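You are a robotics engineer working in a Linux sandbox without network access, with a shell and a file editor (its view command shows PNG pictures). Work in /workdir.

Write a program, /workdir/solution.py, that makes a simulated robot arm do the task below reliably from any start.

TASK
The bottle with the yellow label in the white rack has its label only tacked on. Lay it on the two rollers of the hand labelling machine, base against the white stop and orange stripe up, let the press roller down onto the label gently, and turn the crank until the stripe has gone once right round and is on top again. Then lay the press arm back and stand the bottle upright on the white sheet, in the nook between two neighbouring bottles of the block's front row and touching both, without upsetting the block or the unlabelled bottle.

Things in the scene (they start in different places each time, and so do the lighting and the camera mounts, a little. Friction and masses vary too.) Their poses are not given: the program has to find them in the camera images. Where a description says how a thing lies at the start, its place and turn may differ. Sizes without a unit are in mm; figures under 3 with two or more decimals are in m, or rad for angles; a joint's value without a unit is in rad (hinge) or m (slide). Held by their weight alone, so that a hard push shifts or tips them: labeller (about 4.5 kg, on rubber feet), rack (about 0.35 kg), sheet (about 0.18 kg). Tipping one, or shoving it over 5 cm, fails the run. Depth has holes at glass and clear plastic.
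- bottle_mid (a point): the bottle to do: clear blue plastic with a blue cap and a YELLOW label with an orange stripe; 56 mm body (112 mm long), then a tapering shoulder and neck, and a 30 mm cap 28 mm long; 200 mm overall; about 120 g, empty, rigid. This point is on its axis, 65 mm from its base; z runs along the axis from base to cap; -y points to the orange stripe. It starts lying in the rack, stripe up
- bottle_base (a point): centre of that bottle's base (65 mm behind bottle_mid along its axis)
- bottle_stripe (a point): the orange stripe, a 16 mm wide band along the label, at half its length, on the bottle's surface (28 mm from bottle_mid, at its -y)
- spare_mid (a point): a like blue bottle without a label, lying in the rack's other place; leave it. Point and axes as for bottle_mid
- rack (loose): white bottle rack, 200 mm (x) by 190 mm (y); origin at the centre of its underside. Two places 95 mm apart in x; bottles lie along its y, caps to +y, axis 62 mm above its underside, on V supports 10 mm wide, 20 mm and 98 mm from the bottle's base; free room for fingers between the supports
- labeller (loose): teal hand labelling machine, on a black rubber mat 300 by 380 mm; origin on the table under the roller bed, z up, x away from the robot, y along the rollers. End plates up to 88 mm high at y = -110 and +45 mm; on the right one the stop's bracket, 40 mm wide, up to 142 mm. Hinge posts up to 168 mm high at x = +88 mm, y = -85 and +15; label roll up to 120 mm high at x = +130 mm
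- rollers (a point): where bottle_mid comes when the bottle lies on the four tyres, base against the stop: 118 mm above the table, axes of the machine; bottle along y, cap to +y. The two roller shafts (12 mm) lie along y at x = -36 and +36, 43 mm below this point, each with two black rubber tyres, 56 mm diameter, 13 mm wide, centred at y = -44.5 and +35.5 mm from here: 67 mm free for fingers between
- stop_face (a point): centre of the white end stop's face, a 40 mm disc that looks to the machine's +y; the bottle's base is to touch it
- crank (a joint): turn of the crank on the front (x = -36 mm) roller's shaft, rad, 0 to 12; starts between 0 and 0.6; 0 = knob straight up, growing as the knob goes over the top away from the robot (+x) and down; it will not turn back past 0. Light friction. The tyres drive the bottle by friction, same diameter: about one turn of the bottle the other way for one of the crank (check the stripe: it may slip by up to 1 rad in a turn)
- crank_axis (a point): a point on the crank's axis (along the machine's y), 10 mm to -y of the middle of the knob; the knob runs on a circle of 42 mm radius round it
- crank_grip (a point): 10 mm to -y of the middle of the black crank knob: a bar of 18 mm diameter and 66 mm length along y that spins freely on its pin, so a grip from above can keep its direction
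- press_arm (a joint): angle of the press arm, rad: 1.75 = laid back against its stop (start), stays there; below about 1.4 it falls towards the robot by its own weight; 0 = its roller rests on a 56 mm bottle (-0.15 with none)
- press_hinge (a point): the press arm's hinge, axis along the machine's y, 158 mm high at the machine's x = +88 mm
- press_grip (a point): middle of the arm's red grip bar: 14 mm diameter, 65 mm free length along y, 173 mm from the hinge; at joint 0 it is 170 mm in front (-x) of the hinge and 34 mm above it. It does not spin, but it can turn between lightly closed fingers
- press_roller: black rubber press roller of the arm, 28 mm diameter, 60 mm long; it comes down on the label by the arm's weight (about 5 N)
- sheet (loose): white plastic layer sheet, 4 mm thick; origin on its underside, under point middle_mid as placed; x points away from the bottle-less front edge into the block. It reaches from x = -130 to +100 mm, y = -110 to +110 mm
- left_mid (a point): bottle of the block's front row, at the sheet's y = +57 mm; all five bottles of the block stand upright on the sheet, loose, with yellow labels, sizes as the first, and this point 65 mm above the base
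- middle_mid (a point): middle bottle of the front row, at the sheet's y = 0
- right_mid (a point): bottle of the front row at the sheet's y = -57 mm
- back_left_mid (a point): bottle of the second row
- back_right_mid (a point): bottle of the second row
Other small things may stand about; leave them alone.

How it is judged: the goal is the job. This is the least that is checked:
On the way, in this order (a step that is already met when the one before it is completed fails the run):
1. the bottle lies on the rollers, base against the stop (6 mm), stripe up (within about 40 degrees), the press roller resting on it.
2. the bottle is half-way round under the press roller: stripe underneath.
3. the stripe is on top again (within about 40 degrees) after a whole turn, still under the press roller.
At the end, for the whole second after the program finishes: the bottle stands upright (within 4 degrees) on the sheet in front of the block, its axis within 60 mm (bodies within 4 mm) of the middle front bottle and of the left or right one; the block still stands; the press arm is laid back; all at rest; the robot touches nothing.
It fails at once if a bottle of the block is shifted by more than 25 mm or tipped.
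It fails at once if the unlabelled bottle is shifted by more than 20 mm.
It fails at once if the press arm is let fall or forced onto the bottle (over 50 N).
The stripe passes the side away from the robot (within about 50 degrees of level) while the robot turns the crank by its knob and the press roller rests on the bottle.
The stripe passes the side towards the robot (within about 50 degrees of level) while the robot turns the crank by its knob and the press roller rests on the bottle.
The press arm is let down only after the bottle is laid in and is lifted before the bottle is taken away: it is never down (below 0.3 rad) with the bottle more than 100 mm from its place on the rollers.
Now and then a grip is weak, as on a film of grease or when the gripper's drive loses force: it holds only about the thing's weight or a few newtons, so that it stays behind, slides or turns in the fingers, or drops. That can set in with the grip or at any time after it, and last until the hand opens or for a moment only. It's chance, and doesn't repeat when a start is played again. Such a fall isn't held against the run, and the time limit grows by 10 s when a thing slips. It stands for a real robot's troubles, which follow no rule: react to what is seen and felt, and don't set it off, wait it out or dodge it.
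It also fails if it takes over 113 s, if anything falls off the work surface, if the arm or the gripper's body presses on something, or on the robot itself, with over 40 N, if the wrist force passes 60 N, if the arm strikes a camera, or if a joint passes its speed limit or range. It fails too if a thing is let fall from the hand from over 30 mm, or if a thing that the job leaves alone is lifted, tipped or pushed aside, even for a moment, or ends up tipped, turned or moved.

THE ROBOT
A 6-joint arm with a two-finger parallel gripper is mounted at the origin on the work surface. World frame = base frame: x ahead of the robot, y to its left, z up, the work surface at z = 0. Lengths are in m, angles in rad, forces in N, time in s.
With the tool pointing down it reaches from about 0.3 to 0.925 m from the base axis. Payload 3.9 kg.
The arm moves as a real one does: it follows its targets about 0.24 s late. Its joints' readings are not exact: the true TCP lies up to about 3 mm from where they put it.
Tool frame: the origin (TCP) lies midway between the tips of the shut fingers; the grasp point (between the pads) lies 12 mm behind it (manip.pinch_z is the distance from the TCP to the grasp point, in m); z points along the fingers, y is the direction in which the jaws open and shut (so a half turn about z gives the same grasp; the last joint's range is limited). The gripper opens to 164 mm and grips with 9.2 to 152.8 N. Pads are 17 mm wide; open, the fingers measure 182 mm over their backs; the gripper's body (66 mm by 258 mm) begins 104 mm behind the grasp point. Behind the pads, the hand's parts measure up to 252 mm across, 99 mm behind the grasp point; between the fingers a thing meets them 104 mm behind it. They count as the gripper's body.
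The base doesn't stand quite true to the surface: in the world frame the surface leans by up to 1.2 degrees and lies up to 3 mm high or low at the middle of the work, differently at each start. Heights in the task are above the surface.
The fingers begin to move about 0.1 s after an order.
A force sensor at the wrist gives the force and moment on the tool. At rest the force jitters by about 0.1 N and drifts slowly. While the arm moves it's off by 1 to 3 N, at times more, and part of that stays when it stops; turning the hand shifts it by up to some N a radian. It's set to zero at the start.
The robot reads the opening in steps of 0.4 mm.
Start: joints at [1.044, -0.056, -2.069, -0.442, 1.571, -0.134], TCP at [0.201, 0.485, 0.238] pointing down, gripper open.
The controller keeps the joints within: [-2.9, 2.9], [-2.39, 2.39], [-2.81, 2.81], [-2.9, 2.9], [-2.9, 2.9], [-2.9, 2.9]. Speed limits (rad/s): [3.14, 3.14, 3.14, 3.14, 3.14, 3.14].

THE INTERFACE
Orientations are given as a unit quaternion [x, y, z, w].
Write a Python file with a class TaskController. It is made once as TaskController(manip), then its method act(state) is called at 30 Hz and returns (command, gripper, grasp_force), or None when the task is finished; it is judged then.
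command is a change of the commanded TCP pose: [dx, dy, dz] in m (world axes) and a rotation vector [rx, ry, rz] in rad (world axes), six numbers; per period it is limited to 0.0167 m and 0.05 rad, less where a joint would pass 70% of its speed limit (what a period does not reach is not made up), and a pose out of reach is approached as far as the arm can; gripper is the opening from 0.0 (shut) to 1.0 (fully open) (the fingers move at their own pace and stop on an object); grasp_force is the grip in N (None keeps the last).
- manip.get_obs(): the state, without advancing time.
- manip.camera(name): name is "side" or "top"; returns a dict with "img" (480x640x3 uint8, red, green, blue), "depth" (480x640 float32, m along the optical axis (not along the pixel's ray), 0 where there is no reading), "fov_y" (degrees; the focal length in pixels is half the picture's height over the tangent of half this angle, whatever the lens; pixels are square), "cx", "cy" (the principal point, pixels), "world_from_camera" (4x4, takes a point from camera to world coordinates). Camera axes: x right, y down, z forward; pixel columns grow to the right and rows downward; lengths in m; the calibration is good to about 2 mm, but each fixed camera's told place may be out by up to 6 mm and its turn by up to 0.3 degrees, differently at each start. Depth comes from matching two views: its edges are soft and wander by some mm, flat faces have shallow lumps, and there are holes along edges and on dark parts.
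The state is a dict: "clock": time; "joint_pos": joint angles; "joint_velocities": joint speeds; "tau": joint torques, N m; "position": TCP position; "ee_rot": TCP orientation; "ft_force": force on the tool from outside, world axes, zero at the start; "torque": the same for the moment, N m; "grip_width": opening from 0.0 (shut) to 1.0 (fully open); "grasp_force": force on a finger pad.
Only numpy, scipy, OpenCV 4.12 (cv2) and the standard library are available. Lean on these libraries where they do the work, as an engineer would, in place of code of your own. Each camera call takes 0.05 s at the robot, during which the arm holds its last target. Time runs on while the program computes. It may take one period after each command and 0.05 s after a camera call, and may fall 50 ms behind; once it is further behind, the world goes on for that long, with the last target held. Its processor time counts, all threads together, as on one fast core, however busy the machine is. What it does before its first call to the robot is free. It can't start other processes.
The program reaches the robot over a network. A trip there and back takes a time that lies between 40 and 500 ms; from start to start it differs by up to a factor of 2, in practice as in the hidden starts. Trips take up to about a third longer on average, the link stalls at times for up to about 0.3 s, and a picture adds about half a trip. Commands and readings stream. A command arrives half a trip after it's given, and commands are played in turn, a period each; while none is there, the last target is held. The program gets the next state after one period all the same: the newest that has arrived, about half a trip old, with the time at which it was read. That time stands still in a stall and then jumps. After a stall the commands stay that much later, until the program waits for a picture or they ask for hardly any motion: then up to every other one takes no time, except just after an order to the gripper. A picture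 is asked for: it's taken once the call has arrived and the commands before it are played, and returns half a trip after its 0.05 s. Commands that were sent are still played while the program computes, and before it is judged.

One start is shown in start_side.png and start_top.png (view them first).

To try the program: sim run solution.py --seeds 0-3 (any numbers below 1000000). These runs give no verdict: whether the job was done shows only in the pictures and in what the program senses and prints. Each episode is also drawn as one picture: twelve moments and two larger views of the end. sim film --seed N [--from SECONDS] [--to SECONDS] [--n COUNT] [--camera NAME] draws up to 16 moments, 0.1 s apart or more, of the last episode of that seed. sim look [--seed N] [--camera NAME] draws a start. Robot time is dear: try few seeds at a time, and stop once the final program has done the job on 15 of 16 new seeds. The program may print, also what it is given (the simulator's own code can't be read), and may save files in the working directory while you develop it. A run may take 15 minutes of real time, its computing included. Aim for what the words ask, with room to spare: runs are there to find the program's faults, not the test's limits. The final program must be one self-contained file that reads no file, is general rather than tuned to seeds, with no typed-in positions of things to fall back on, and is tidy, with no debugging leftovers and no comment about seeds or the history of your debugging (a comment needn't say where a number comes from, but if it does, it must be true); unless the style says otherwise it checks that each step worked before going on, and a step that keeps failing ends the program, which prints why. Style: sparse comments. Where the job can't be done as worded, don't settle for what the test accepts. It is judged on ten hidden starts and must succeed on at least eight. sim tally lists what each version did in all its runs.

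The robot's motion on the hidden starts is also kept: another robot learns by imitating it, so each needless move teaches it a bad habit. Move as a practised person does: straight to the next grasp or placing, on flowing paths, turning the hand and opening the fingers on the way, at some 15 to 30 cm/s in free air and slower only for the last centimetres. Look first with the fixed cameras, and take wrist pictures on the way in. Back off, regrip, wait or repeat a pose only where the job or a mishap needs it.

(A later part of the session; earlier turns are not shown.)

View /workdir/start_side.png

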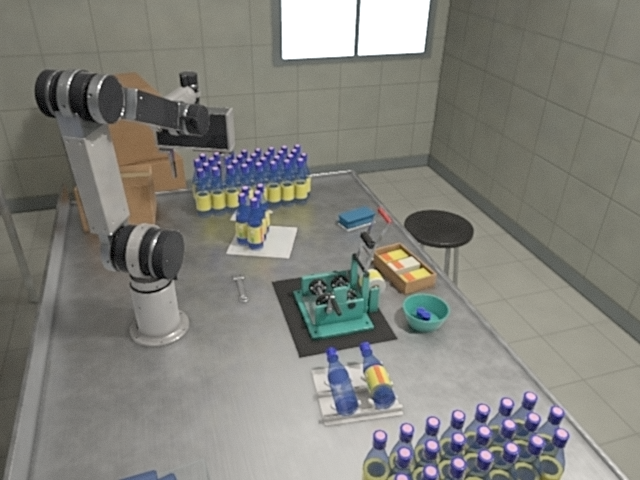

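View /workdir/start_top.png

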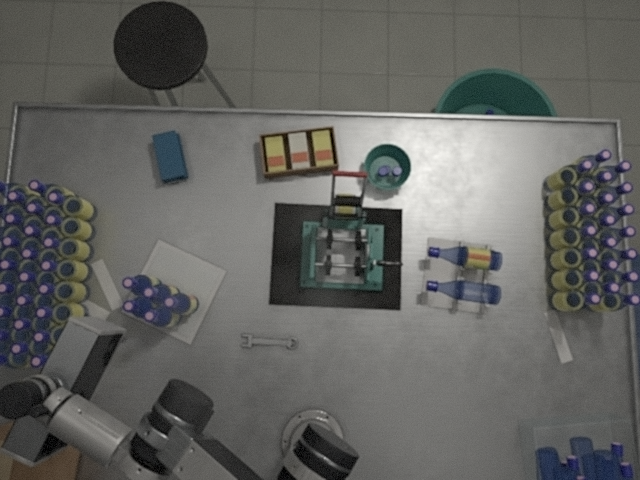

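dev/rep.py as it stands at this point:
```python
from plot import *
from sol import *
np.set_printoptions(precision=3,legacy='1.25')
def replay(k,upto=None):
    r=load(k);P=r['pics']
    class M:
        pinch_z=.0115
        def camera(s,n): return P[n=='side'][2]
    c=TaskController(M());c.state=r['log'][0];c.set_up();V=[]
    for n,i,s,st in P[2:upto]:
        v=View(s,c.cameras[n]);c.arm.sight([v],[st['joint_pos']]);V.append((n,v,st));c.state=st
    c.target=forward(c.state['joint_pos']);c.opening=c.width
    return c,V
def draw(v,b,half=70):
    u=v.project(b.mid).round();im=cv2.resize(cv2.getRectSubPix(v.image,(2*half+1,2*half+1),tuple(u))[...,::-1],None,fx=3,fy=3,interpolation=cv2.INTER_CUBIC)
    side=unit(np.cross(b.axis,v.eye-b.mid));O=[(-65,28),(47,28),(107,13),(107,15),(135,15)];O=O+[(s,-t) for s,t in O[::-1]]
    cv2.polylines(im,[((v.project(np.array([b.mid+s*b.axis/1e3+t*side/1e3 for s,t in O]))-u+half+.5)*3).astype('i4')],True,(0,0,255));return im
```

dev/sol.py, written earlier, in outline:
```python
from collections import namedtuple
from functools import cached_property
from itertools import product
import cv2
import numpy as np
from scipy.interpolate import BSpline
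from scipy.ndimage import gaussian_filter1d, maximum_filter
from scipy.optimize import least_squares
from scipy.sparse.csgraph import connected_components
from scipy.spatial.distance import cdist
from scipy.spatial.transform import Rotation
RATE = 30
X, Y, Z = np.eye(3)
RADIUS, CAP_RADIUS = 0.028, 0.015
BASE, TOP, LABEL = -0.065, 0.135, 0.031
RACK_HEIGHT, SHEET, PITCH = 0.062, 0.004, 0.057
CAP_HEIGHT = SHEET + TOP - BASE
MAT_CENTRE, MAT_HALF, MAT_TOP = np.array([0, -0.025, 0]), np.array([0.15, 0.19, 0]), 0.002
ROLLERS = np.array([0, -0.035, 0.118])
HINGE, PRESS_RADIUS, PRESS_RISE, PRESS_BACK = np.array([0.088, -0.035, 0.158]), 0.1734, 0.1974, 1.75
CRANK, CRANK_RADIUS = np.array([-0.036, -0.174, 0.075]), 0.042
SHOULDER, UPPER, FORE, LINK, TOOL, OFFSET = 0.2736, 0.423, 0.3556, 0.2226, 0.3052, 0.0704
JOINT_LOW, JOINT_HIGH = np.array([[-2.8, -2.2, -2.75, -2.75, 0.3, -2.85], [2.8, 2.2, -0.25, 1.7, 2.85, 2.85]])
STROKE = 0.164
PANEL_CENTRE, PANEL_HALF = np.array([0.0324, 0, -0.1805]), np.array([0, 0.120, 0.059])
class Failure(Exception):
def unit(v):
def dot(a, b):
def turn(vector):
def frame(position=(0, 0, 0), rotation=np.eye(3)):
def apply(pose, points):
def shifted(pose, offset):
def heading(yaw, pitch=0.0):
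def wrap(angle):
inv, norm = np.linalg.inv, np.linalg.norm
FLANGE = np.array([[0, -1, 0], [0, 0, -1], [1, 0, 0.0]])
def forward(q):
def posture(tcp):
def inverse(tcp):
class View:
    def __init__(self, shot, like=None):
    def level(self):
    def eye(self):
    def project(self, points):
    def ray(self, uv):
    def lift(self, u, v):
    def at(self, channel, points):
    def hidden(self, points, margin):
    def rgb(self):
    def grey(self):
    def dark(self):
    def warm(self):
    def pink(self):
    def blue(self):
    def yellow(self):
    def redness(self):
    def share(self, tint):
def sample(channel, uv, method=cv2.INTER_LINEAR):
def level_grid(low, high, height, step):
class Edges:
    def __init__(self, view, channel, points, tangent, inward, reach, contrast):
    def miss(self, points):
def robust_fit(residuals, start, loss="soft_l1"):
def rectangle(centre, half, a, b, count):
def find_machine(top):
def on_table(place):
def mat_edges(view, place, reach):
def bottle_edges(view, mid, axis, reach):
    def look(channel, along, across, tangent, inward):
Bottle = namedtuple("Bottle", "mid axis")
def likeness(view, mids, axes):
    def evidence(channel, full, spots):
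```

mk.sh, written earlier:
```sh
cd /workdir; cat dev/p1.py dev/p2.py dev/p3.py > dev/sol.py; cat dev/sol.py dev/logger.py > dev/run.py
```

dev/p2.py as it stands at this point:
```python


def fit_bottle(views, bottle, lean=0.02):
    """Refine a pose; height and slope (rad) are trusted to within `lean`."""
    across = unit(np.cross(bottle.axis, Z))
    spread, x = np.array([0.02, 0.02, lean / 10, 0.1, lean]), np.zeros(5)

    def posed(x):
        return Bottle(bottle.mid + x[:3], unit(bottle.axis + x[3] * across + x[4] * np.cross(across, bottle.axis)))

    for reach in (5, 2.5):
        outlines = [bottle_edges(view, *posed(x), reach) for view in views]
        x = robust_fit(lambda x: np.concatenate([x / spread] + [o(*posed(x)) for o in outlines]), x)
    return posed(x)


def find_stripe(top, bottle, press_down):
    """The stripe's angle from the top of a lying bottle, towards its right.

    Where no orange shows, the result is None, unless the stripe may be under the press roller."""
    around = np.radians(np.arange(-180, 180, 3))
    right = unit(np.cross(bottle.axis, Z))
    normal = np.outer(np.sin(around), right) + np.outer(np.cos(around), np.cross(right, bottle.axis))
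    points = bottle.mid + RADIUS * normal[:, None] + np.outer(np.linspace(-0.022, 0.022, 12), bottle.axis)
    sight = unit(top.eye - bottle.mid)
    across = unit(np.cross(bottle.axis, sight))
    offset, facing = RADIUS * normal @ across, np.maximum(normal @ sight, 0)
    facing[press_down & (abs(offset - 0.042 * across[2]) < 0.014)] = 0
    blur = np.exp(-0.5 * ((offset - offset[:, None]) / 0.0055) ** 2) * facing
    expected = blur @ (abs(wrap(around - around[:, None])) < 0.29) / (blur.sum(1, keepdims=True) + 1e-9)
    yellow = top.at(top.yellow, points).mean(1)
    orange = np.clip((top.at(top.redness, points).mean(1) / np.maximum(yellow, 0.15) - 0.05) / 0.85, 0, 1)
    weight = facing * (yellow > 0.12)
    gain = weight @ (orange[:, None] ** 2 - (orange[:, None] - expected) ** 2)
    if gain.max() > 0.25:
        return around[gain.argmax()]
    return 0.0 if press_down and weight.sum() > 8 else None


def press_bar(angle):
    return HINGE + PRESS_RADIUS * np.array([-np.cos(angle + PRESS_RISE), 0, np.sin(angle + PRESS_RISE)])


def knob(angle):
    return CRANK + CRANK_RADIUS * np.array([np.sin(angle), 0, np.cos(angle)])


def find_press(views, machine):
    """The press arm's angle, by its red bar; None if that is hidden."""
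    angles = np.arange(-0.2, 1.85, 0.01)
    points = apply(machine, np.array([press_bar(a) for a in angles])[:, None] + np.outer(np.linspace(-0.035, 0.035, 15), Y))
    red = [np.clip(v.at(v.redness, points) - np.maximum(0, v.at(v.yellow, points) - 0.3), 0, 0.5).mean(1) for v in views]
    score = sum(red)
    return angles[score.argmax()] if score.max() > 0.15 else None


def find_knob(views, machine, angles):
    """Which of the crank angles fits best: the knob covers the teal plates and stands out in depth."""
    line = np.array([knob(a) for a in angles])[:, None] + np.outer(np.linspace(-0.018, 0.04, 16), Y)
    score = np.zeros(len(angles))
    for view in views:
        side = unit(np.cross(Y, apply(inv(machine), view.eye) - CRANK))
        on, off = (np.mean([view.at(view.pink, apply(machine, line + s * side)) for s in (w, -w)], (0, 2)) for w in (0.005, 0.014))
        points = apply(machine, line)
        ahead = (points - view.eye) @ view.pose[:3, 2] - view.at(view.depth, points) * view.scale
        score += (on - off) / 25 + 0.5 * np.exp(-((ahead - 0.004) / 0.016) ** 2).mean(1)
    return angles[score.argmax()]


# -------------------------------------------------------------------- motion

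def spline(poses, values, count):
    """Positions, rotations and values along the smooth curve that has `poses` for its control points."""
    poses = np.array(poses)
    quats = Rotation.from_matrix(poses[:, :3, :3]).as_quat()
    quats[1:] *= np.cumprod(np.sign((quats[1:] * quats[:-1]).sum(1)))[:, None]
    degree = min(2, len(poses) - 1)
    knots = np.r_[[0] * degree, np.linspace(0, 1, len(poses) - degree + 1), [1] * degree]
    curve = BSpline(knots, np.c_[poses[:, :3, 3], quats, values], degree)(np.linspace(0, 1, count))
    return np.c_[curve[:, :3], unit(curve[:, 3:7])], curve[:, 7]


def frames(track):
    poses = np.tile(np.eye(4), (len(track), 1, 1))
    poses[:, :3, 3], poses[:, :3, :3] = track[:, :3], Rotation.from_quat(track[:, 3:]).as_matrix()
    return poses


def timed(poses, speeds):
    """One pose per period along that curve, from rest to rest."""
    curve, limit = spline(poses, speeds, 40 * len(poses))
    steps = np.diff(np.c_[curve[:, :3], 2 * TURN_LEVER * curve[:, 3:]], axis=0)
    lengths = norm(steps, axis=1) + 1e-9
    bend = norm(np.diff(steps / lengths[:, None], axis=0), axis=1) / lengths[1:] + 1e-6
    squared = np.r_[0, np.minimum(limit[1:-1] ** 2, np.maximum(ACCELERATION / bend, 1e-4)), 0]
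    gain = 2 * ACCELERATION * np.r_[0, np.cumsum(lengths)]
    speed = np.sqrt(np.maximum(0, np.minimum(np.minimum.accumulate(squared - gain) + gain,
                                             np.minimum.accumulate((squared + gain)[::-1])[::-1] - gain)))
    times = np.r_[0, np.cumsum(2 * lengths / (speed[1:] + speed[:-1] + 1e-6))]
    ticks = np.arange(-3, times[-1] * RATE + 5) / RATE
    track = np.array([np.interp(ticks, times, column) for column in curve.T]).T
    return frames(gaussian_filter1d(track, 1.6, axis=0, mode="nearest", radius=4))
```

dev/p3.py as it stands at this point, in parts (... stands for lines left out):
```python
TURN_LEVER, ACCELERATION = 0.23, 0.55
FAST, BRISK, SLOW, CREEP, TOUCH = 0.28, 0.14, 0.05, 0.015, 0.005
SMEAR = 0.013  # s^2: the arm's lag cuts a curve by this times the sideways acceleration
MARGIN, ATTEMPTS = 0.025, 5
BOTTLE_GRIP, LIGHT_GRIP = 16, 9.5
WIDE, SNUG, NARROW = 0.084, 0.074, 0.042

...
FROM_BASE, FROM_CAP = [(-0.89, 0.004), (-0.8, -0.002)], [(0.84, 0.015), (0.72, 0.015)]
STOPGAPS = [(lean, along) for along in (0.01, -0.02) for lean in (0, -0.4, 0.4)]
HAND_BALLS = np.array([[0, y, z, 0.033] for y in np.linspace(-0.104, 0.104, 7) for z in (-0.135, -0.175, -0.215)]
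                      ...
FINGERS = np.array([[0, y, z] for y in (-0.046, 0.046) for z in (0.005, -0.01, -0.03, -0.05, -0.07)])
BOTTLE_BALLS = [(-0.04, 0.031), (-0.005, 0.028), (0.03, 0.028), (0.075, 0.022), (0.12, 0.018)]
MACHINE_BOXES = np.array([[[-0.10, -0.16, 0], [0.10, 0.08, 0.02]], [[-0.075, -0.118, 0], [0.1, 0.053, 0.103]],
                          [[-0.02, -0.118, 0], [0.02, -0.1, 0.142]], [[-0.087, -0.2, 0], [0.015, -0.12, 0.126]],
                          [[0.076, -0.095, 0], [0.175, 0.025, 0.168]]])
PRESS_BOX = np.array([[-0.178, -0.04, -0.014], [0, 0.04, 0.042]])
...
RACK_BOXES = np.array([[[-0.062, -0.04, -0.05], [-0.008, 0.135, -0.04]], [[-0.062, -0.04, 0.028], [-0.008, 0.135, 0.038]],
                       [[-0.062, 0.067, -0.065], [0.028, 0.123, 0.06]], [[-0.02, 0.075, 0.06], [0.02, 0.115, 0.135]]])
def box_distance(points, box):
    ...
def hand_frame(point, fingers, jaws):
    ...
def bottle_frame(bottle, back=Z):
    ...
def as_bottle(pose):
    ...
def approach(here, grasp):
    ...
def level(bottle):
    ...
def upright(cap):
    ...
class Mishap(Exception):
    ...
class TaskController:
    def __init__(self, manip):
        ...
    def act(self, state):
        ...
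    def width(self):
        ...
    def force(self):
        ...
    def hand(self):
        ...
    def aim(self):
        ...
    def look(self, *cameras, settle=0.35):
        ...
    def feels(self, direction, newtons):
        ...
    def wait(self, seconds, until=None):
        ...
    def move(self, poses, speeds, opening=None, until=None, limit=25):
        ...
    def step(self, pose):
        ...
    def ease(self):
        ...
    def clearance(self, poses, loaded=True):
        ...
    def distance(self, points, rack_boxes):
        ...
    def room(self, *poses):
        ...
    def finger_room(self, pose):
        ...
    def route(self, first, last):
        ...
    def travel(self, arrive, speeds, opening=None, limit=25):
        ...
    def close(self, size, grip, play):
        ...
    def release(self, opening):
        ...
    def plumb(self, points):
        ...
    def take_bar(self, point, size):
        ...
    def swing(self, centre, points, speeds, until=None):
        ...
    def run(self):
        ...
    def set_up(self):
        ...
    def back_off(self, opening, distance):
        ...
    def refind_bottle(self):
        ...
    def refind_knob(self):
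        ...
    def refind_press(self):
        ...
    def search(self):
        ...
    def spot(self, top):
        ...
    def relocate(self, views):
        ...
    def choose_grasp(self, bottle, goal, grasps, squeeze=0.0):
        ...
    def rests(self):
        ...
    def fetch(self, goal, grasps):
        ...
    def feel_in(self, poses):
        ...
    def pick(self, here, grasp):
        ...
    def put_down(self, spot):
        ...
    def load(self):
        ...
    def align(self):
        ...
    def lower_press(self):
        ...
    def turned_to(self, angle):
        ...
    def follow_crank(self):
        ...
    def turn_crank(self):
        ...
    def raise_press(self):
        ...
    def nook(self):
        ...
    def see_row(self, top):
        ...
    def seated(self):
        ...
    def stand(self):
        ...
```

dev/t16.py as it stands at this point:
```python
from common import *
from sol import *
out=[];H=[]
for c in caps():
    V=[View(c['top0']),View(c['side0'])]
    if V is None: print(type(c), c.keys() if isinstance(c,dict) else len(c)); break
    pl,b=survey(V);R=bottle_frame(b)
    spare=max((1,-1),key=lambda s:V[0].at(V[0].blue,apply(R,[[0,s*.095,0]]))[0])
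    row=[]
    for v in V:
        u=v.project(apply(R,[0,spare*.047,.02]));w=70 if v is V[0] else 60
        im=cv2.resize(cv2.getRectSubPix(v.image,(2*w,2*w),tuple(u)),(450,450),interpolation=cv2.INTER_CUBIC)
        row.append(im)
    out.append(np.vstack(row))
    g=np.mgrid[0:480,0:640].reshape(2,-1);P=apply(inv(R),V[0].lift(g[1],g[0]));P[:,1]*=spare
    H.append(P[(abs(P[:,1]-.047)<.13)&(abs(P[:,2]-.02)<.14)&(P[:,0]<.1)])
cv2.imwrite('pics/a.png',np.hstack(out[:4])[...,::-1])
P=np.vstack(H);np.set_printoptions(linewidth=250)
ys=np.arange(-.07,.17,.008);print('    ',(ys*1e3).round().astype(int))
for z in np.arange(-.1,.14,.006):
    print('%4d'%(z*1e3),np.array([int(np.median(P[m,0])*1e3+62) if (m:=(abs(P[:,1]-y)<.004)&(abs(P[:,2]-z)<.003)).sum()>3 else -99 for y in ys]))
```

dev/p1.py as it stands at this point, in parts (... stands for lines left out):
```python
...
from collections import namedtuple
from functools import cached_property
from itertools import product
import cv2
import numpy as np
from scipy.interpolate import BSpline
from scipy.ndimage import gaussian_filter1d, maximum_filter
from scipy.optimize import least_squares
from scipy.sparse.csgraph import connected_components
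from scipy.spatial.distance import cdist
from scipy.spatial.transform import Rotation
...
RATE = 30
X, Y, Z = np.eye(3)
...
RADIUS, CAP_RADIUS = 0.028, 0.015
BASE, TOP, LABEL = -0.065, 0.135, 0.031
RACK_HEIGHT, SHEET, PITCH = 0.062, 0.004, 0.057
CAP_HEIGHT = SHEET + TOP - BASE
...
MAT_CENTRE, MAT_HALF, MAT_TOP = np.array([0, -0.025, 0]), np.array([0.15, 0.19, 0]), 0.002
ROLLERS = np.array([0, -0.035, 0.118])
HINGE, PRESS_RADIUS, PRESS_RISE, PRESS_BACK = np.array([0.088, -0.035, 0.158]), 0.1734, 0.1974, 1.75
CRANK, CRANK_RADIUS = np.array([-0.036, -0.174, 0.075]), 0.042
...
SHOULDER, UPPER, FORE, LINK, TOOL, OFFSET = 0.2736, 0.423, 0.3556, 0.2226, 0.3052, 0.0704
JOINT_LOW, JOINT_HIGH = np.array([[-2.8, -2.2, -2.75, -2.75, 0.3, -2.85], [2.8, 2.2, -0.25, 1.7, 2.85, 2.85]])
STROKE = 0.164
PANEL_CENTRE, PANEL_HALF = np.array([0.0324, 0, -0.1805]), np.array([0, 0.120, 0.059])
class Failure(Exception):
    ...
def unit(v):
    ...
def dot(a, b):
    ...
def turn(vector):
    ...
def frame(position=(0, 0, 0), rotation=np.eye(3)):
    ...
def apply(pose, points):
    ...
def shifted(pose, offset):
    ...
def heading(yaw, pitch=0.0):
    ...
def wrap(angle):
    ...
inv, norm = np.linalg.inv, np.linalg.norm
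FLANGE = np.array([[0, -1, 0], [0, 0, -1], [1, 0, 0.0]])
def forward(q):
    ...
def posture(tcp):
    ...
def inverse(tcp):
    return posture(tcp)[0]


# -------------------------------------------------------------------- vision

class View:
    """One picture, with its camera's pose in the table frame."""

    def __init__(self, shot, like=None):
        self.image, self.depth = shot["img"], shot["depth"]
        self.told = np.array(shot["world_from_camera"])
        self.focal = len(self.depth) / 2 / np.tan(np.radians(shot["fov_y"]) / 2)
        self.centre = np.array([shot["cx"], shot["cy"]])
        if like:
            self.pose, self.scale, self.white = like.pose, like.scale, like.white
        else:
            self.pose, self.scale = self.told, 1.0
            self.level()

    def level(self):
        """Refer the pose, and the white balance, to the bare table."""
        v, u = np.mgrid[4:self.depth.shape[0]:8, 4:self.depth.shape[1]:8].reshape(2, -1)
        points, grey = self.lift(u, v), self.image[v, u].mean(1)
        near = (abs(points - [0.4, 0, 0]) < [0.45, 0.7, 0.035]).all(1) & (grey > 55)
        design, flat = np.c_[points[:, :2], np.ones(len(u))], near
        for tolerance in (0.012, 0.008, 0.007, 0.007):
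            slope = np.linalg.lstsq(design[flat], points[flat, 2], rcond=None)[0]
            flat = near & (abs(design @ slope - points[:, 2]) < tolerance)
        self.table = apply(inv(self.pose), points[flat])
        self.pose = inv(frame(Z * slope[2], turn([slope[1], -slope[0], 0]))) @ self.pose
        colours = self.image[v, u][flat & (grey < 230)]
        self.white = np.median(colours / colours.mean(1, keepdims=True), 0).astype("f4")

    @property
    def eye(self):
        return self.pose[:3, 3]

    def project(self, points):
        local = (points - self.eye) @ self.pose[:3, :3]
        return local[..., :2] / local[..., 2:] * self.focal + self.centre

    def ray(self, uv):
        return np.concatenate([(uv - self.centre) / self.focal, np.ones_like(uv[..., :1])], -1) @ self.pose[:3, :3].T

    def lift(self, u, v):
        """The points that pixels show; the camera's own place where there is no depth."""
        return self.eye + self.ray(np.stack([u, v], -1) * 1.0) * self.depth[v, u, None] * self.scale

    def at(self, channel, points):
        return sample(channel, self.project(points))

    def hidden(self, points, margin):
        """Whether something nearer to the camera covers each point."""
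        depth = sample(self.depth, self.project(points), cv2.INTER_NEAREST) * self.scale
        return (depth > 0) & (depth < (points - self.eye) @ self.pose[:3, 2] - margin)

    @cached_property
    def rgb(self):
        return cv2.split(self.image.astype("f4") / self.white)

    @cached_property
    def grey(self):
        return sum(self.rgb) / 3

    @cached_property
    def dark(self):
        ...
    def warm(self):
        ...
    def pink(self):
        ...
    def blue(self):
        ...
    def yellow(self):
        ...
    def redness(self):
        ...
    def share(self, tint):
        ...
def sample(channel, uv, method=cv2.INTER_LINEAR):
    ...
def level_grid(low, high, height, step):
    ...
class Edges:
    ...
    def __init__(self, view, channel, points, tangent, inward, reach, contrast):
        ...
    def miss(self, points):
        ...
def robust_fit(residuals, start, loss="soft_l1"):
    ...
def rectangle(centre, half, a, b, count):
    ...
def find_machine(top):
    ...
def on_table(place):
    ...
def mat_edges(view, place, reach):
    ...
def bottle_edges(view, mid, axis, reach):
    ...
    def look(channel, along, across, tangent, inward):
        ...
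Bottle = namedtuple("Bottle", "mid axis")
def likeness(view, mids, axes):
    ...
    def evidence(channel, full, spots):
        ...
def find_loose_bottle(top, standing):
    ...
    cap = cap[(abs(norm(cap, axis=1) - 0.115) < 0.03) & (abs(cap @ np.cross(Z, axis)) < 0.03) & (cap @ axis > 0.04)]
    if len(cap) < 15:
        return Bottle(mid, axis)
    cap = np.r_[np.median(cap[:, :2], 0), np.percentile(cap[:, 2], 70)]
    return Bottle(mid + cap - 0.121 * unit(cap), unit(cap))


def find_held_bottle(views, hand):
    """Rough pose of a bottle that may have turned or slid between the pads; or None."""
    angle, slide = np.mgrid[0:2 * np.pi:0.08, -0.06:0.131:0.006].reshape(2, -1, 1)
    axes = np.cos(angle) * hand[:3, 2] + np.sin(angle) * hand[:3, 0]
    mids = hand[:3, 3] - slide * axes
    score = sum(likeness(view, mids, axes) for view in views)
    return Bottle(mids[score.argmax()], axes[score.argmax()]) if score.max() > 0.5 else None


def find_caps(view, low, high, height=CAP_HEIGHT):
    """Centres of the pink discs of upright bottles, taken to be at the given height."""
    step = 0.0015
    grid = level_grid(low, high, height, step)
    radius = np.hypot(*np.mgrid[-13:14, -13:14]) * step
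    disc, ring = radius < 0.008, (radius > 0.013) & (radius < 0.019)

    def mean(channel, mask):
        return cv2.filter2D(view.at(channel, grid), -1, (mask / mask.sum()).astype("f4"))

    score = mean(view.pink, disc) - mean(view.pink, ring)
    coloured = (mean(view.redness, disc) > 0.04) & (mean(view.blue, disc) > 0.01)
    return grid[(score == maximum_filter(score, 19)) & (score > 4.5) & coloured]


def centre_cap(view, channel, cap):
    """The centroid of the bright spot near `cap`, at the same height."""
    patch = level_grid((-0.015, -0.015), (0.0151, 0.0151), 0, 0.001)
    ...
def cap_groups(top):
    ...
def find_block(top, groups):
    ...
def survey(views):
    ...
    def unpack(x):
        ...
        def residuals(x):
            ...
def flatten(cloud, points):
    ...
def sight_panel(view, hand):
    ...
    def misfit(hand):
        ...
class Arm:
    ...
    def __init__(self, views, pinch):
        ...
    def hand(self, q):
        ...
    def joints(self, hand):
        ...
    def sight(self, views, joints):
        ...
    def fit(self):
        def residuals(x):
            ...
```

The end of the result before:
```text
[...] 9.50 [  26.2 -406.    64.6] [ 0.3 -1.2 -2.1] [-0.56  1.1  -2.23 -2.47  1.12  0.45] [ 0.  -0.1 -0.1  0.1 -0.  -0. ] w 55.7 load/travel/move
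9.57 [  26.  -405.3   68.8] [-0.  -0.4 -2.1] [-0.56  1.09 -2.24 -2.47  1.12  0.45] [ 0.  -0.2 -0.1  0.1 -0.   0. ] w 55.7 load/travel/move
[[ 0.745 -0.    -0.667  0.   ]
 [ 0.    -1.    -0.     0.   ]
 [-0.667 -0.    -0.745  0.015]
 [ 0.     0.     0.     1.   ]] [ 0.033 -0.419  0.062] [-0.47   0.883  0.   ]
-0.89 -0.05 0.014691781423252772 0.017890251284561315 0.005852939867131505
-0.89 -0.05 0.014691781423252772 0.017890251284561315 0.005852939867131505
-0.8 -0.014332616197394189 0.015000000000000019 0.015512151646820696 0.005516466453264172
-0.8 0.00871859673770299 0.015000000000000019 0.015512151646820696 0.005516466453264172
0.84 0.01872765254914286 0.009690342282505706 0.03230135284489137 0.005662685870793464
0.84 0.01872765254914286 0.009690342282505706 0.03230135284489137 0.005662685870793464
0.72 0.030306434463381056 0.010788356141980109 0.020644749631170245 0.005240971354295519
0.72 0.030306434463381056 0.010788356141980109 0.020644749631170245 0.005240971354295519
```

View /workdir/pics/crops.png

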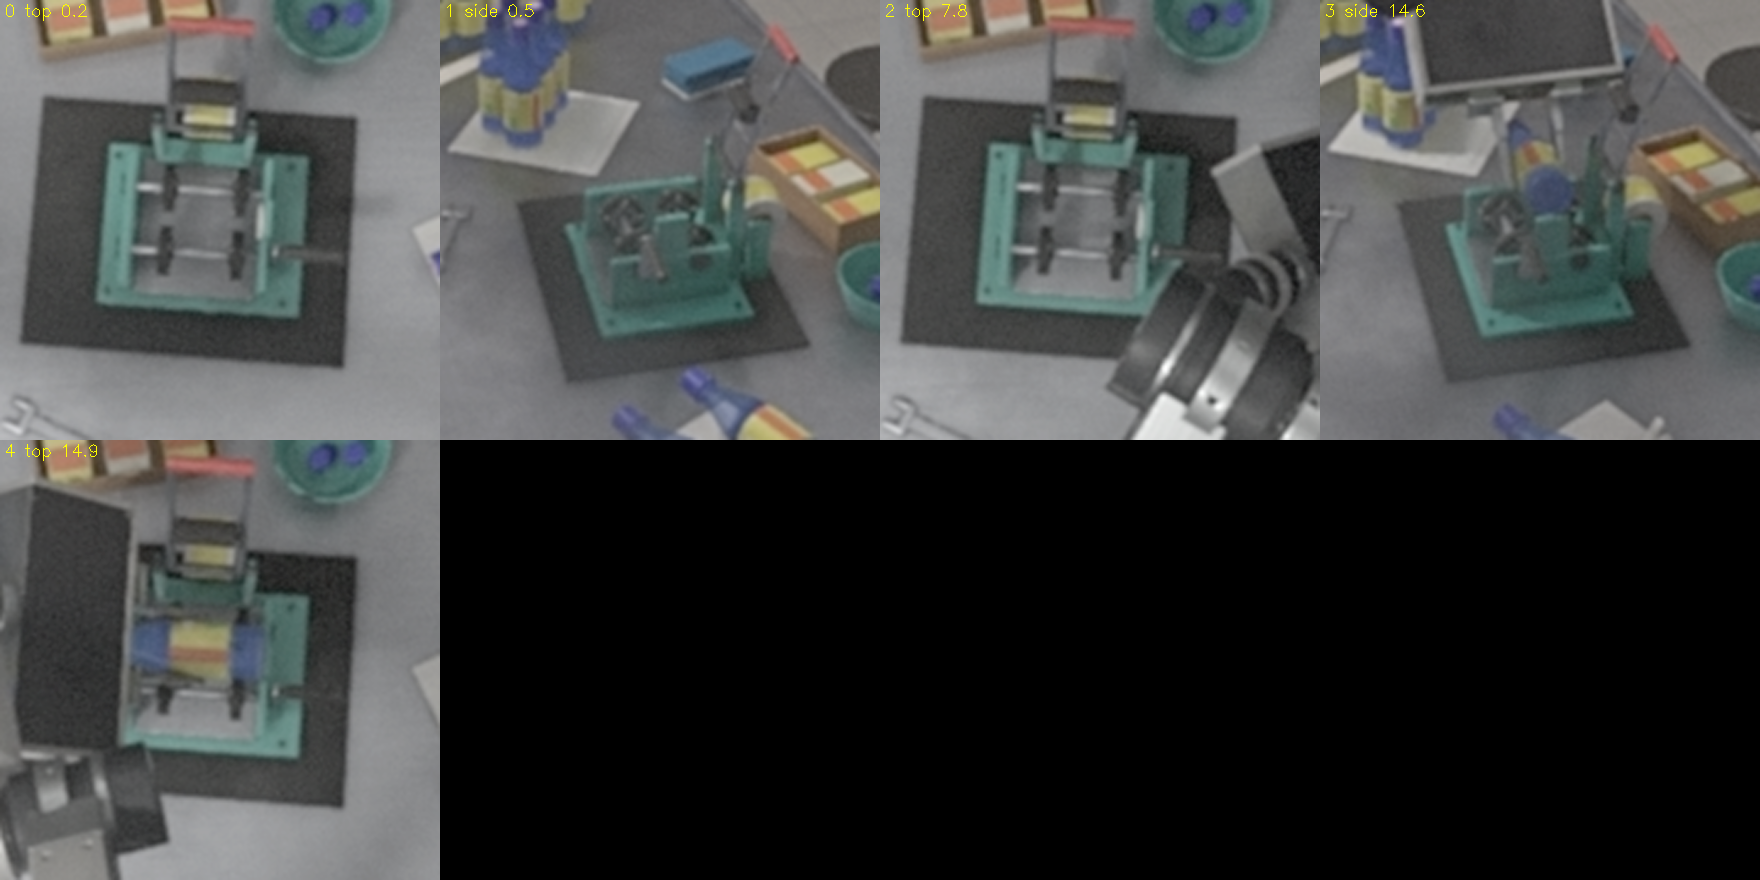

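```bash
cd /workdir; python3 - <<'E'
s=open('dev/p2.py').read()
a="""    squared = np.r_[0, np.minimum(limit[1:-1] ** 2"""
s=s.replace(a,"""    swing = abs(np.diff(inverse(frames(curve)), axis=0)).max(1) + 1e-9
    limit[1:] = np.minimum(limit[1:], JOINT_SPEED * lengths / swing)
"""+a)
open('dev/p2.py','w').write(s)
s=open('dev/p3.py').read()
s=s.replace("TURN_LEVER, ACCELERATION = 0.23, 0.55","TURN_LEVER, ACCELERATION, JOINT_SPEED = 0.23, 0.55, 1.4")
open('dev/p3.py','w').write(s)
E
sh dev/mk.sh; cat > dev/t22.py <<'E'
from rep import *
import time
c,V=replay('1420301')
c.relocate([v for n,v,st in V[-2:]]);print(c.held,'lean',np.arcsin(-inv(c.held)[2,2]),inv(c.held)[:3,3]);print(apply(inv(c.machine),(c.hand@c.held)[:3,3]),(inv(c.machine)@c.hand@c.held)[:3,2])
g=c.clearance([c.rollers@inv(c.held)],False);print(g.min(),g.argmin(),g.shape)
t=time.time()
for i,s in enumerate(c.rests()):
    print(s[:3,3],s[:3,2],c.room(s@inv(c.held)),time.time()-t)
    if i>4:break
b=as_bottle(c.hand@c.held)
cv2.imwrite('pics/a.png',np.hstack([draw(v,b) for n,v,st in V[-2:]]))
E
OPENBLAS_NUM_THREADS=1 python3 dev/t22.py
```

View /workdir/pics/a.png

```text
[[-0.993 -0.    -0.117 -0.002]
 [ 0.    -1.     0.     0.   ]
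 [-0.117 -0.     0.993 -0.022]
 [ 0.     0.     0.     1.   ]] lean -1.453411303755568 [-0.004  0.     0.021]
[-0.001 -0.013  0.162] [ 0.009 -0.658 -0.753]
-0.02924687545661253 9 (1, 42)
[ 0.53  -0.019  0.118] [0.105 0.995 0.   ] -0.02924687545661253 0.0004813671112060547
[0.56  0.333 0.069] [0. 0. 1.] -0.2822556590340243 0.12769269943237305
```

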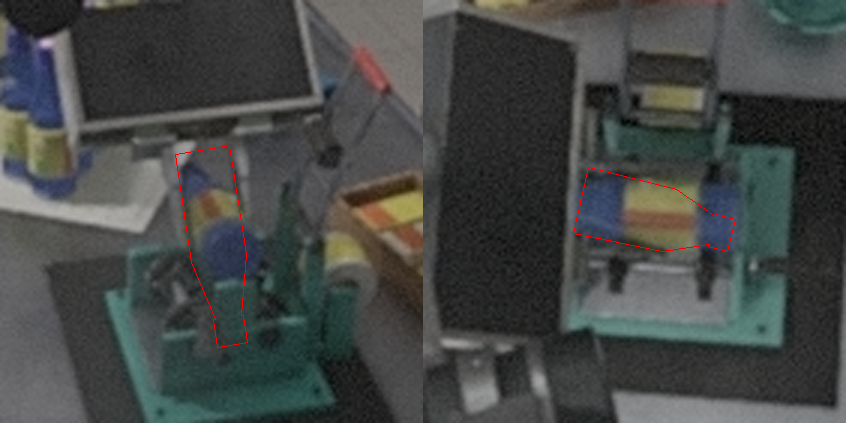

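```bash
cd /workdir; cat > dev/t23.py <<'E'
from rep import *
import sol
c,V=replay('1420301');hand=c.hand;views=[v for n,v,st in V[-2:]]
angle, slide = np.mgrid[0:2 * np.pi:0.08, -0.06:0.131:0.006].reshape(2, -1, 1)
axes = np.cos(angle) * hand[:3, 2] + np.sin(angle) * hand[:3, 0]
mids = hand[:3, 3] - slide * axes
S=np.array([likeness(v,mids,axes) for v in views]);A=axes@c.machine[:3,:3];pitch=np.arctan2(A[:,2],A[:,1])
for p in np.unique(pitch.round(3))[::3]:
    m=np.flatnonzero(abs(pitch-p)<.01);i=m[S.sum(0)[m].argmax()];print(p,slide[i],S[:,i],S[:,i].sum())
cv2.imwrite('pics/a.png',np.vstack([np.hstack([cv2.resize(cv2.getRectSubPix(ch,(141,141),tuple(v.project(hand[:3,3]).round())),None,fx=3,fy=3) for ch in((v.blue*600).clip(0,255).astype('u1'),(v.yellow*600).clip(0,255).astype('u1'),((v.depth-v.depth[v.depth>0].min())*250).clip(0,255).astype('u1'))]) for v in views]))
E
OPENBLAS_NUM_THREADS=1 python3 dev/t23.py
```

View /workdir/pics/a.png

```text
-3.127 [0.042] [ 0.813 -0.119] 0.6939144
-2.887 [0.018] [0.366 0.193] 0.55906606
-2.647 [0.018] [0.265 0.277] 0.5424708
-2.407 [0.012] [0.145 0.556] 0.7009294
-2.203 [0.012] [0.123 0.673] 0.7966402
-1.964 [0.036] [0.266 0.208] 0.4739238
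-1.724 [0.018] [0.243 0.249] 0.49183613
-1.484 [0.024] [0.246 0.22 ] 0.46634114
-1.244 [0.024] [0.185 0.267] 0.45138532
-1.004 [0.042] [0.316 0.413] 0.7287923
-0.764 [0.018] [-0.046  0.687] 0.64051336
-0.524 [0.012] [-0.024  0.643] 0.61961687
-0.284 [0.] [-0.154  0.575] 0.42103806
-0.043 [0.] [0.154 0.637] 0.7913727
0.197 [0.] [-0.052  0.636] 0.5836437
0.437 [0.] [-0.216  0.61 ] 0.39428782
0.677 [-0.006] [-0.134  0.139] 0.0042817295
0.917 [-0.006] [-0.178  0.386] 0.20827755
1.157 [-0.012] [-0.221  0.724] 0.50267845
1.396 [0.126] [ 0.183 -0.126] 0.057395265
1.636 [0.126] [ 0.228 -0.1  ] 0.12803045
1.876 [-0.048] [-0.308  0.37 ] 0.06135428
2.116 [0.126] [ 0.201 -0.087] 0.11477372
2.356 [0.126] [0.205 0.008] 0.21343842
2.596 [-0.006] [0.333 0.463] 0.79651415
2.836 [0.] [0.297 0.453] 0.75010335
3.077 [0.042] [ 0.69  -0.112] 0.57772774
```

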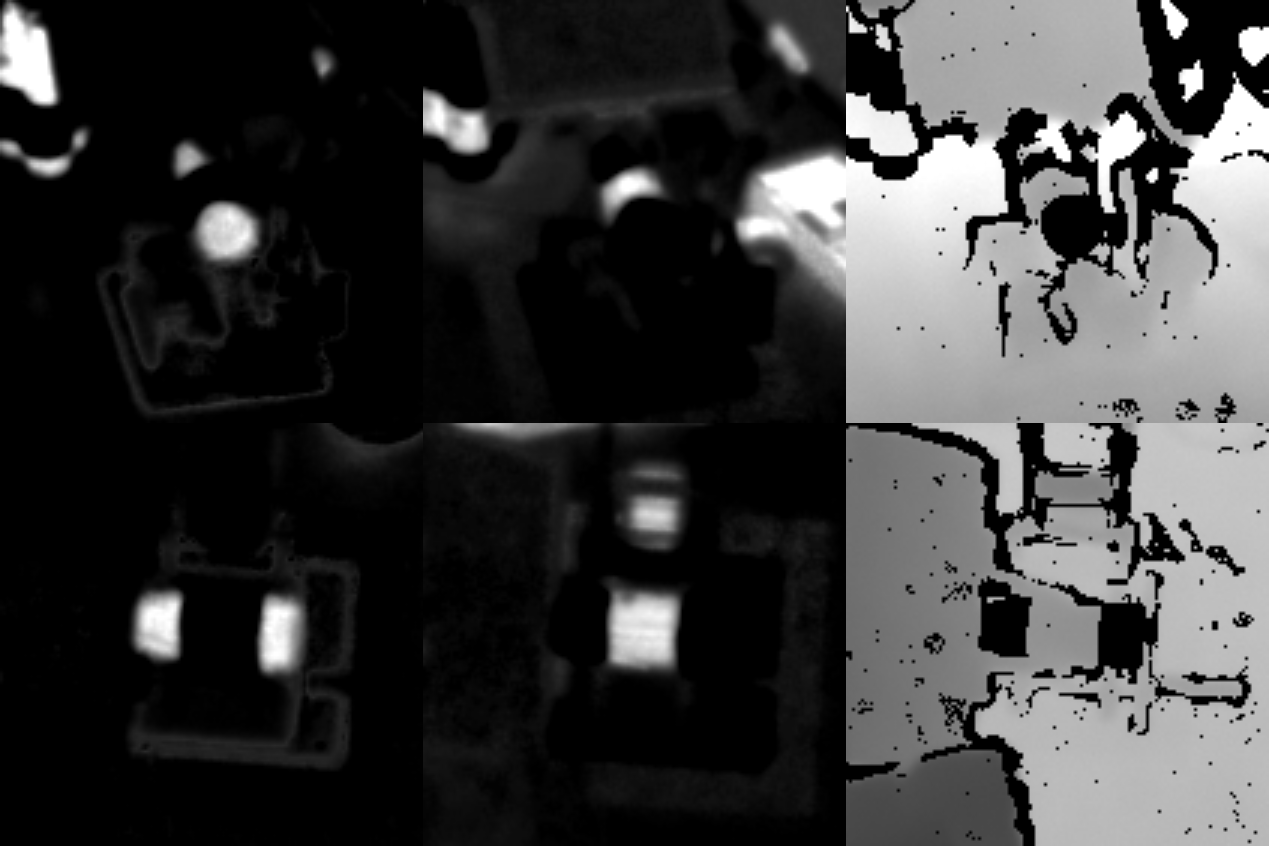

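```bash
cd /workdir; python3 - <<'E'
s=open('dev/p1.py').read()
old=s[s.index("def find_held_bottle"):s.index("def find_caps")]
new='''def find_held_bottle(views, hand):
    """Rough pose of a bottle that may have turned or slid between the pads; or None.

    A pose scores the area of its surface that shows the right colour, less the area that does not."""
    rings = [(BASE, radius, -1) for radius in (0.005, 0.015, 0.024)]
    rings += [(along, np.interp(along, (0.047, 0.1), (RADIUS, CAP_RADIUS)), 0) for along in np.arange(BASE + 0.01, TOP, 0.01)]
    along, radius, end = np.repeat(rings, 10, 0).T[..., None]
    around = np.arange(len(along))[:, None] * np.pi / 5
    angle, slide = np.mgrid[0:2 * np.pi:0.08, -0.06:0.131:0.007].reshape(2, -1, 1, 1)
    axes = np.cos(angle) * hand[:3, 2] + np.sin(angle) * hand[:3, 0]
    mids = hand[:3, 3] - slide * axes
    out = np.cos(around) * hand[:3, 1] + np.sin(around) * np.cross(axes, hand[:3, 1])
    points, normals = mids + along * axes + radius * out, end * axes + (1 + end) * out
    score = 0
    for view in views:
        colour = np.where(abs(along[:, 0]) < LABEL, view.at(view.yellow, points) / 0.2, view.at(view.blue, points) / 0.15)
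        area = np.maximum(normals @ unit(view.eye - hand[:3, 3]), 0) * radius[:, 0] * 0.01 * np.pi / 5
        score += ((colour.clip(0, 1) * 2 - 1) * area * ~view.hidden(points, 0.015)).sum(1)
    return Bottle(mids[score.argmax(), 0], axes[score.argmax(), 0]) if score.max() > 0.002 else None


'''
s=s.replace(old,new);open('dev/p1.py','w').write(s)
E
sh dev/mk.sh; cat > dev/t24.py <<'E'
from rep import *
import time
ims=[]
c,V=replay('1420301');t=time.time();views=[v for n,v,st in V[-2:]]
b=find_held_bottle(views,c.hand);print(time.time()-t,b.axis@c.machine[:3,:3],(c.hand[:3,3]-b.mid)@b.axis)
c.relocate(views);print('lean',np.arcsin(-inv(c.held)[2,2]),inv(c.held)[:3,3]);ims+=[draw(v,as_bottle(c.hand@c.held)) for v in views]
for k in '1411773 1428718 1404124 1422967 1397034 1424571 1396532 1396493 1416331'.split():
    c,V=replay(k);L=load(k)['log']
    for n,v,st in V:
        if st['grip_width']*164>50 and st['grip_width']*164<58:
            h=c.arm.hand(st['joint_pos']);b=find_held_bottle([v],h)
            print(k,n,round(st['clock']),b and ((b.axis@c.machine[:3,:3]).round(2),((h[:3,3]-b.mid)@b.axis).round(3)))
            if b and len(ims)<8: ims.append(draw(v,b))
cv2.imwrite('pics/a.png',np.vstack([np.hstack(ims[:4]),np.hstack(ims[4:8])]))
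E
OPENBLAS_NUM_THREADS=1 python3 dev/t24.py
```

View /workdir/pics/a.png

```text
0.18347573280334473 [-0.023  0.979 -0.202] 0.01000000000000001
lean 0.6439674141855833 [-0.008  0.     0.013]
1411773 top 44 (array([-0.  ,  1.  ,  0.03]), 0.017)
1411773 top 49 (array([ 0.42, -0.31, -0.85]), 0.115)
1428718 top 44 (array([ 0.  ,  1.  , -0.05]), 0.017)
1428718 top 49 (array([ 0.45, -0.27, -0.85]), 0.108)
1404124 side 60 (array([ 0.29, -0.1 , -0.95]), 0.108)
1404124 top 61 (array([ 0.49, -0.17, -0.85]), 0.108)
1404124 side 73 (array([-0.05,  0.02,  1.  ]), 0.017)
1404124 top 73 (array([ 0.49, -0.17, -0.85]), 0.108)
1422967 side 55 (array([ 0.03, -0.02,  1.  ]), 0.017)
1422967 top 55 (array([ 0.4 , -0.21, -0.89]), 0.122)
1397034 side 54 (array([ 0.03, -0.01,  1.  ]), 0.01)
1397034 top 55 (array([ 0.63, -0.18, -0.76]), 0.101)
1424571 side 47 (array([ 0.03, -0.01,  1.  ]), 0.01)
1424571 top 47 (array([ 0.65, -0.28, -0.71]), 0.087)
1396532 side 48 (array([-0.01,  0.  , -1.  ]), -0.011)
1396532 top 48 (array([ 0.62, -0.2 , -0.76]), 0.094)
1396493 side 47 (array([ 0.03, -0.01,  1.  ]), 0.01)
1396493 top 47 (array([ 0.48, -0.2 , -0.85]), 0.115)
1416331 top 42 (array([ 0.  ,  0.99, -0.13]), 0.017)
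1416331 top 46 (array([ 0.48, -0.21, -0.85]), 0.115)
```

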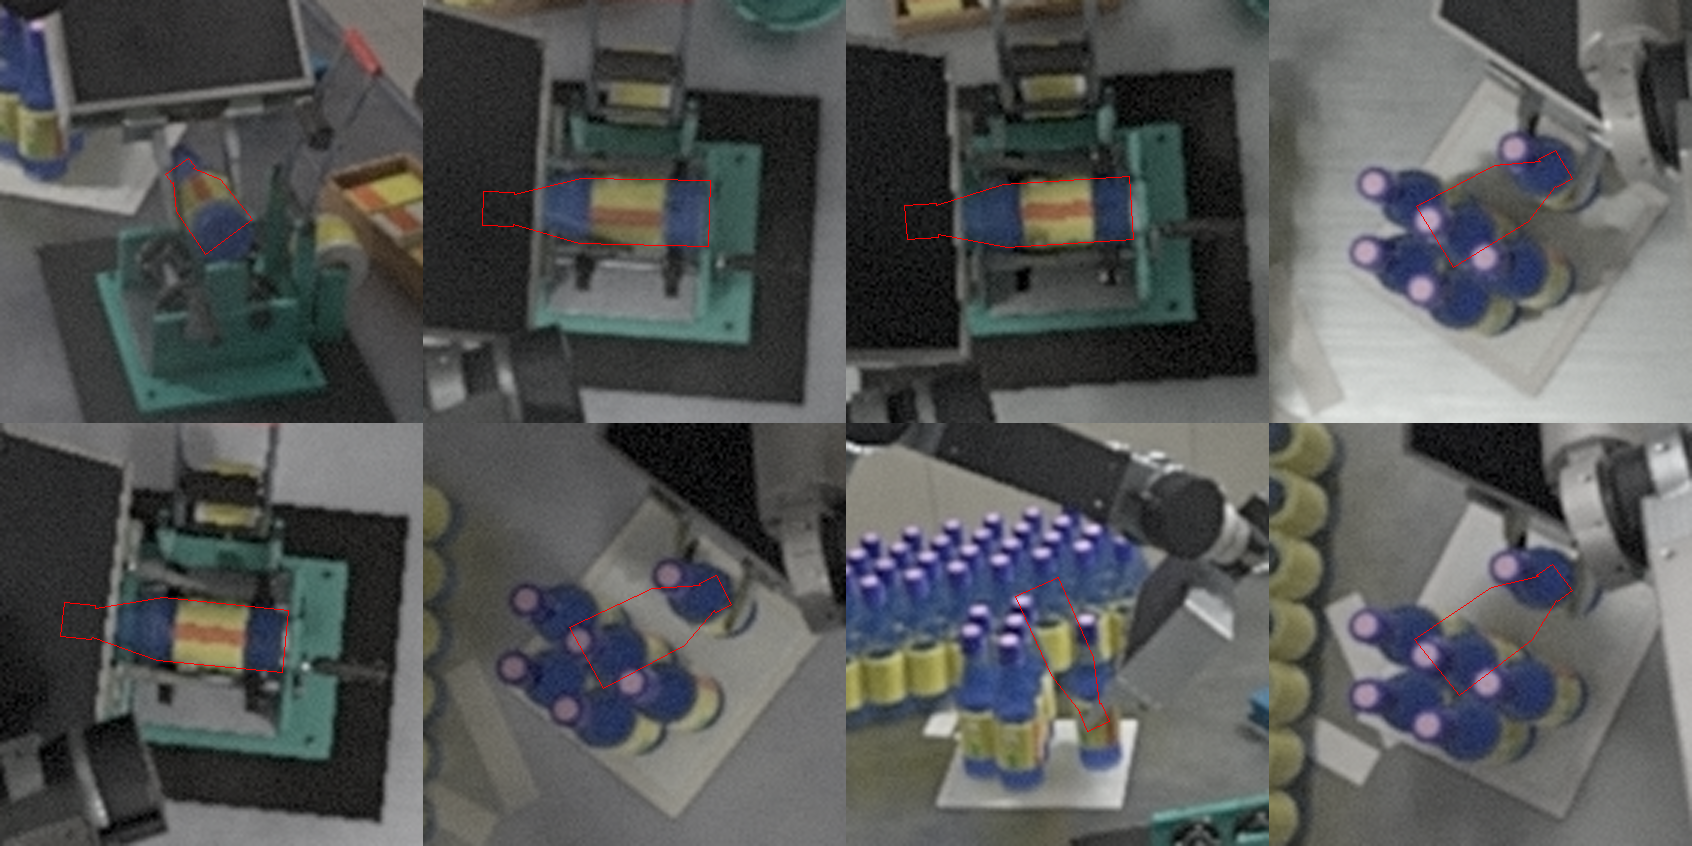

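```bash
cd /workdir; python3 - <<'E'
s=open('dev/p1.py').read()
old=s[s.index("def find_held_bottle"):s.index("def find_caps")]
new='''def girth(along):
    return np.interp(along, (0.047, 0.1), (RADIUS, CAP_RADIUS))


def find_held_bottle(views, hand, width):
    """Rough pose of a bottle that may have turned or slid between the pads; or None.

    A pose scores the area of its surface that shows as it should, less the area that does not."""
    rings = [(BASE, radius, -1) for radius in (0.005, 0.015, 0.024)]
    rings += [(along, girth(along), 0) for along in np.arange(BASE + 0.01, TOP, 0.01)]
    along, radius, end = np.repeat(rings, 10, 0).T[..., None]
    around, label = np.arange(len(along))[:, None] * np.pi / 5, abs(along[:, 0]) < LABEL
    slides = np.arange(BASE, TOP, 0.005)
    slides = slides[abs(2 * girth(slides - 0.006) - np.clip(width, 2 * CAP_RADIUS, 2 * RADIUS)) < 0.006]
    angle, slide = np.reshape(np.meshgrid(np.arange(0, 2 * np.pi, 0.08), slides), (2, -1, 1, 1))
    axes = np.cos(angle) * hand[:3, 2] + np.sin(angle) * hand[:3, 0]
    mids = hand[:3, 3] - slide * axes
    out = np.cos(around) * hand[:3, 1] + np.sin(around) * np.cross(axes, hand[:3, 1])
    points, normals = mids + along * axes + radius * out, end * axes + (1 + end) * out
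    score = 0
    for view in views:
        colour = np.where(label, view.at(view.yellow, points) / 0.2, view.at(view.blue, points) / 0.15)
        colour[view.hidden(points, -0.025) != (view.at(view.depth, points, cv2.INTER_NEAREST) > 0)] = 0
        area = np.maximum(normals @ unit(view.eye - hand[:3, 3]), 0) * radius[:, 0] * 0.01 * np.pi / 5
        score += ((colour.clip(0, 1) * 2 - 1) * area * ~view.hidden(points, 0.015)).sum(1)
    return Bottle(mids[score.argmax(), 0], axes[score.argmax(), 0]) if score.max() > 0.002 else None


'''
new=new.replace("""        colour[view.hidden(points, -0.025) != (view.at(view.depth, points, cv2.INTER_NEAREST) > 0)] = 0
""","""        colour[view.beyond(points) > 0.025] = 0
""")
s=s.replace(old,new)
old=s[s.index("    def hidden(self"):s.index("    @cached_property")]
s=s.replace(old,'''    def beyond(self, points):
        """How far behind each point the surface lies that the camera sees there; 0 where there is no depth."""
        depth = sample(self.depth, self.project(points), cv2.INTER_NEAREST) * self.scale
        return (depth > 0) * (depth - (points - self.eye) @ self.pose[:3, 2])

    def hidden(self, points, margin):
        return self.beyond(points) < -margin

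''')
open('dev/p1.py','w').write(s)
s=open('dev/p3.py').read()
s=s.replace("find_held_bottle(views, hand)","find_held_bottle(views, hand, self.width)")
open('dev/p3.py','w').write(s)
s=open('dev/t24.py').read()
s=s.replace("(views,c.hand)","(views,c.hand,.056)").replace("for n,v,st in V:\n","for j,(n,v,st) in enumerate(V):\n").replace("find_held_bottle([v],h)","find_held_bottle([v]+([V[j-1][1]] if V[j-1][0]=='side' and st['clock']-V[j-1][2]['clock']<1 else []),h,.056)")
open('dev/t24.py','w').write(s)
E
sh dev/mk.sh; OPENBLAS_NUM_THREADS=1 python3 dev/t24.py
```

```text
0.29259443283081055 [-0.023  0.979 -0.202] 0.009999999999999952
lean 0.6439674012508285 [-0.008  0.     0.013]
1411773 top 44 (array([-0.  ,  0.99, -0.13]), 0.02)
1411773 top 49 None
1428718 top 44 (array([0.  , 1.  , 0.03]), 0.015)
1428718 top 49 None
1404124 side 60 (array([ 0.07, -0.02, -1.  ]), -0.01)
1404124 top 61 (array([ 0.07, -0.02, -1.  ]), -0.01)
1404124 side 73 (array([-0.16,  0.06, -0.99]), -0.015)
1404124 top 73 (array([-0.01,  0.  , -1.  ]), -0.015)
1422967 side 55 (array([ 0.03, -0.02,  1.  ]), 0.01)
1422967 top 55 (array([-0.01,  0.01, -1.  ]), -0.01)
1397034 side 54 (array([ 0.03, -0.01,  1.  ]), 0.01)
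1397034 top 55 (array([-0.01,  0.  , -1.  ]), -0.01)
1424571 side 47 (array([ 0.03, -0.01,  1.  ]), 0.015)
1424571 top 47 (array([ 0.06, -0.03, -1.  ]), -0.01)
1396532 side 48 (array([ 0.14, -0.05, -0.99]), -0.01)
1396532 top 48 (array([ 0.06, -0.02, -1.  ]), -0.01)
1396493 side 47 (array([ 0.03, -0.01,  1.  ]), 0.01)
1396493 top 47 (array([-0.01,  0.01, -1.  ]), -0.01)
1416331 top 42 (array([0.  , 1.  , 0.03]), 0.015)
1416331 top 46 None
```

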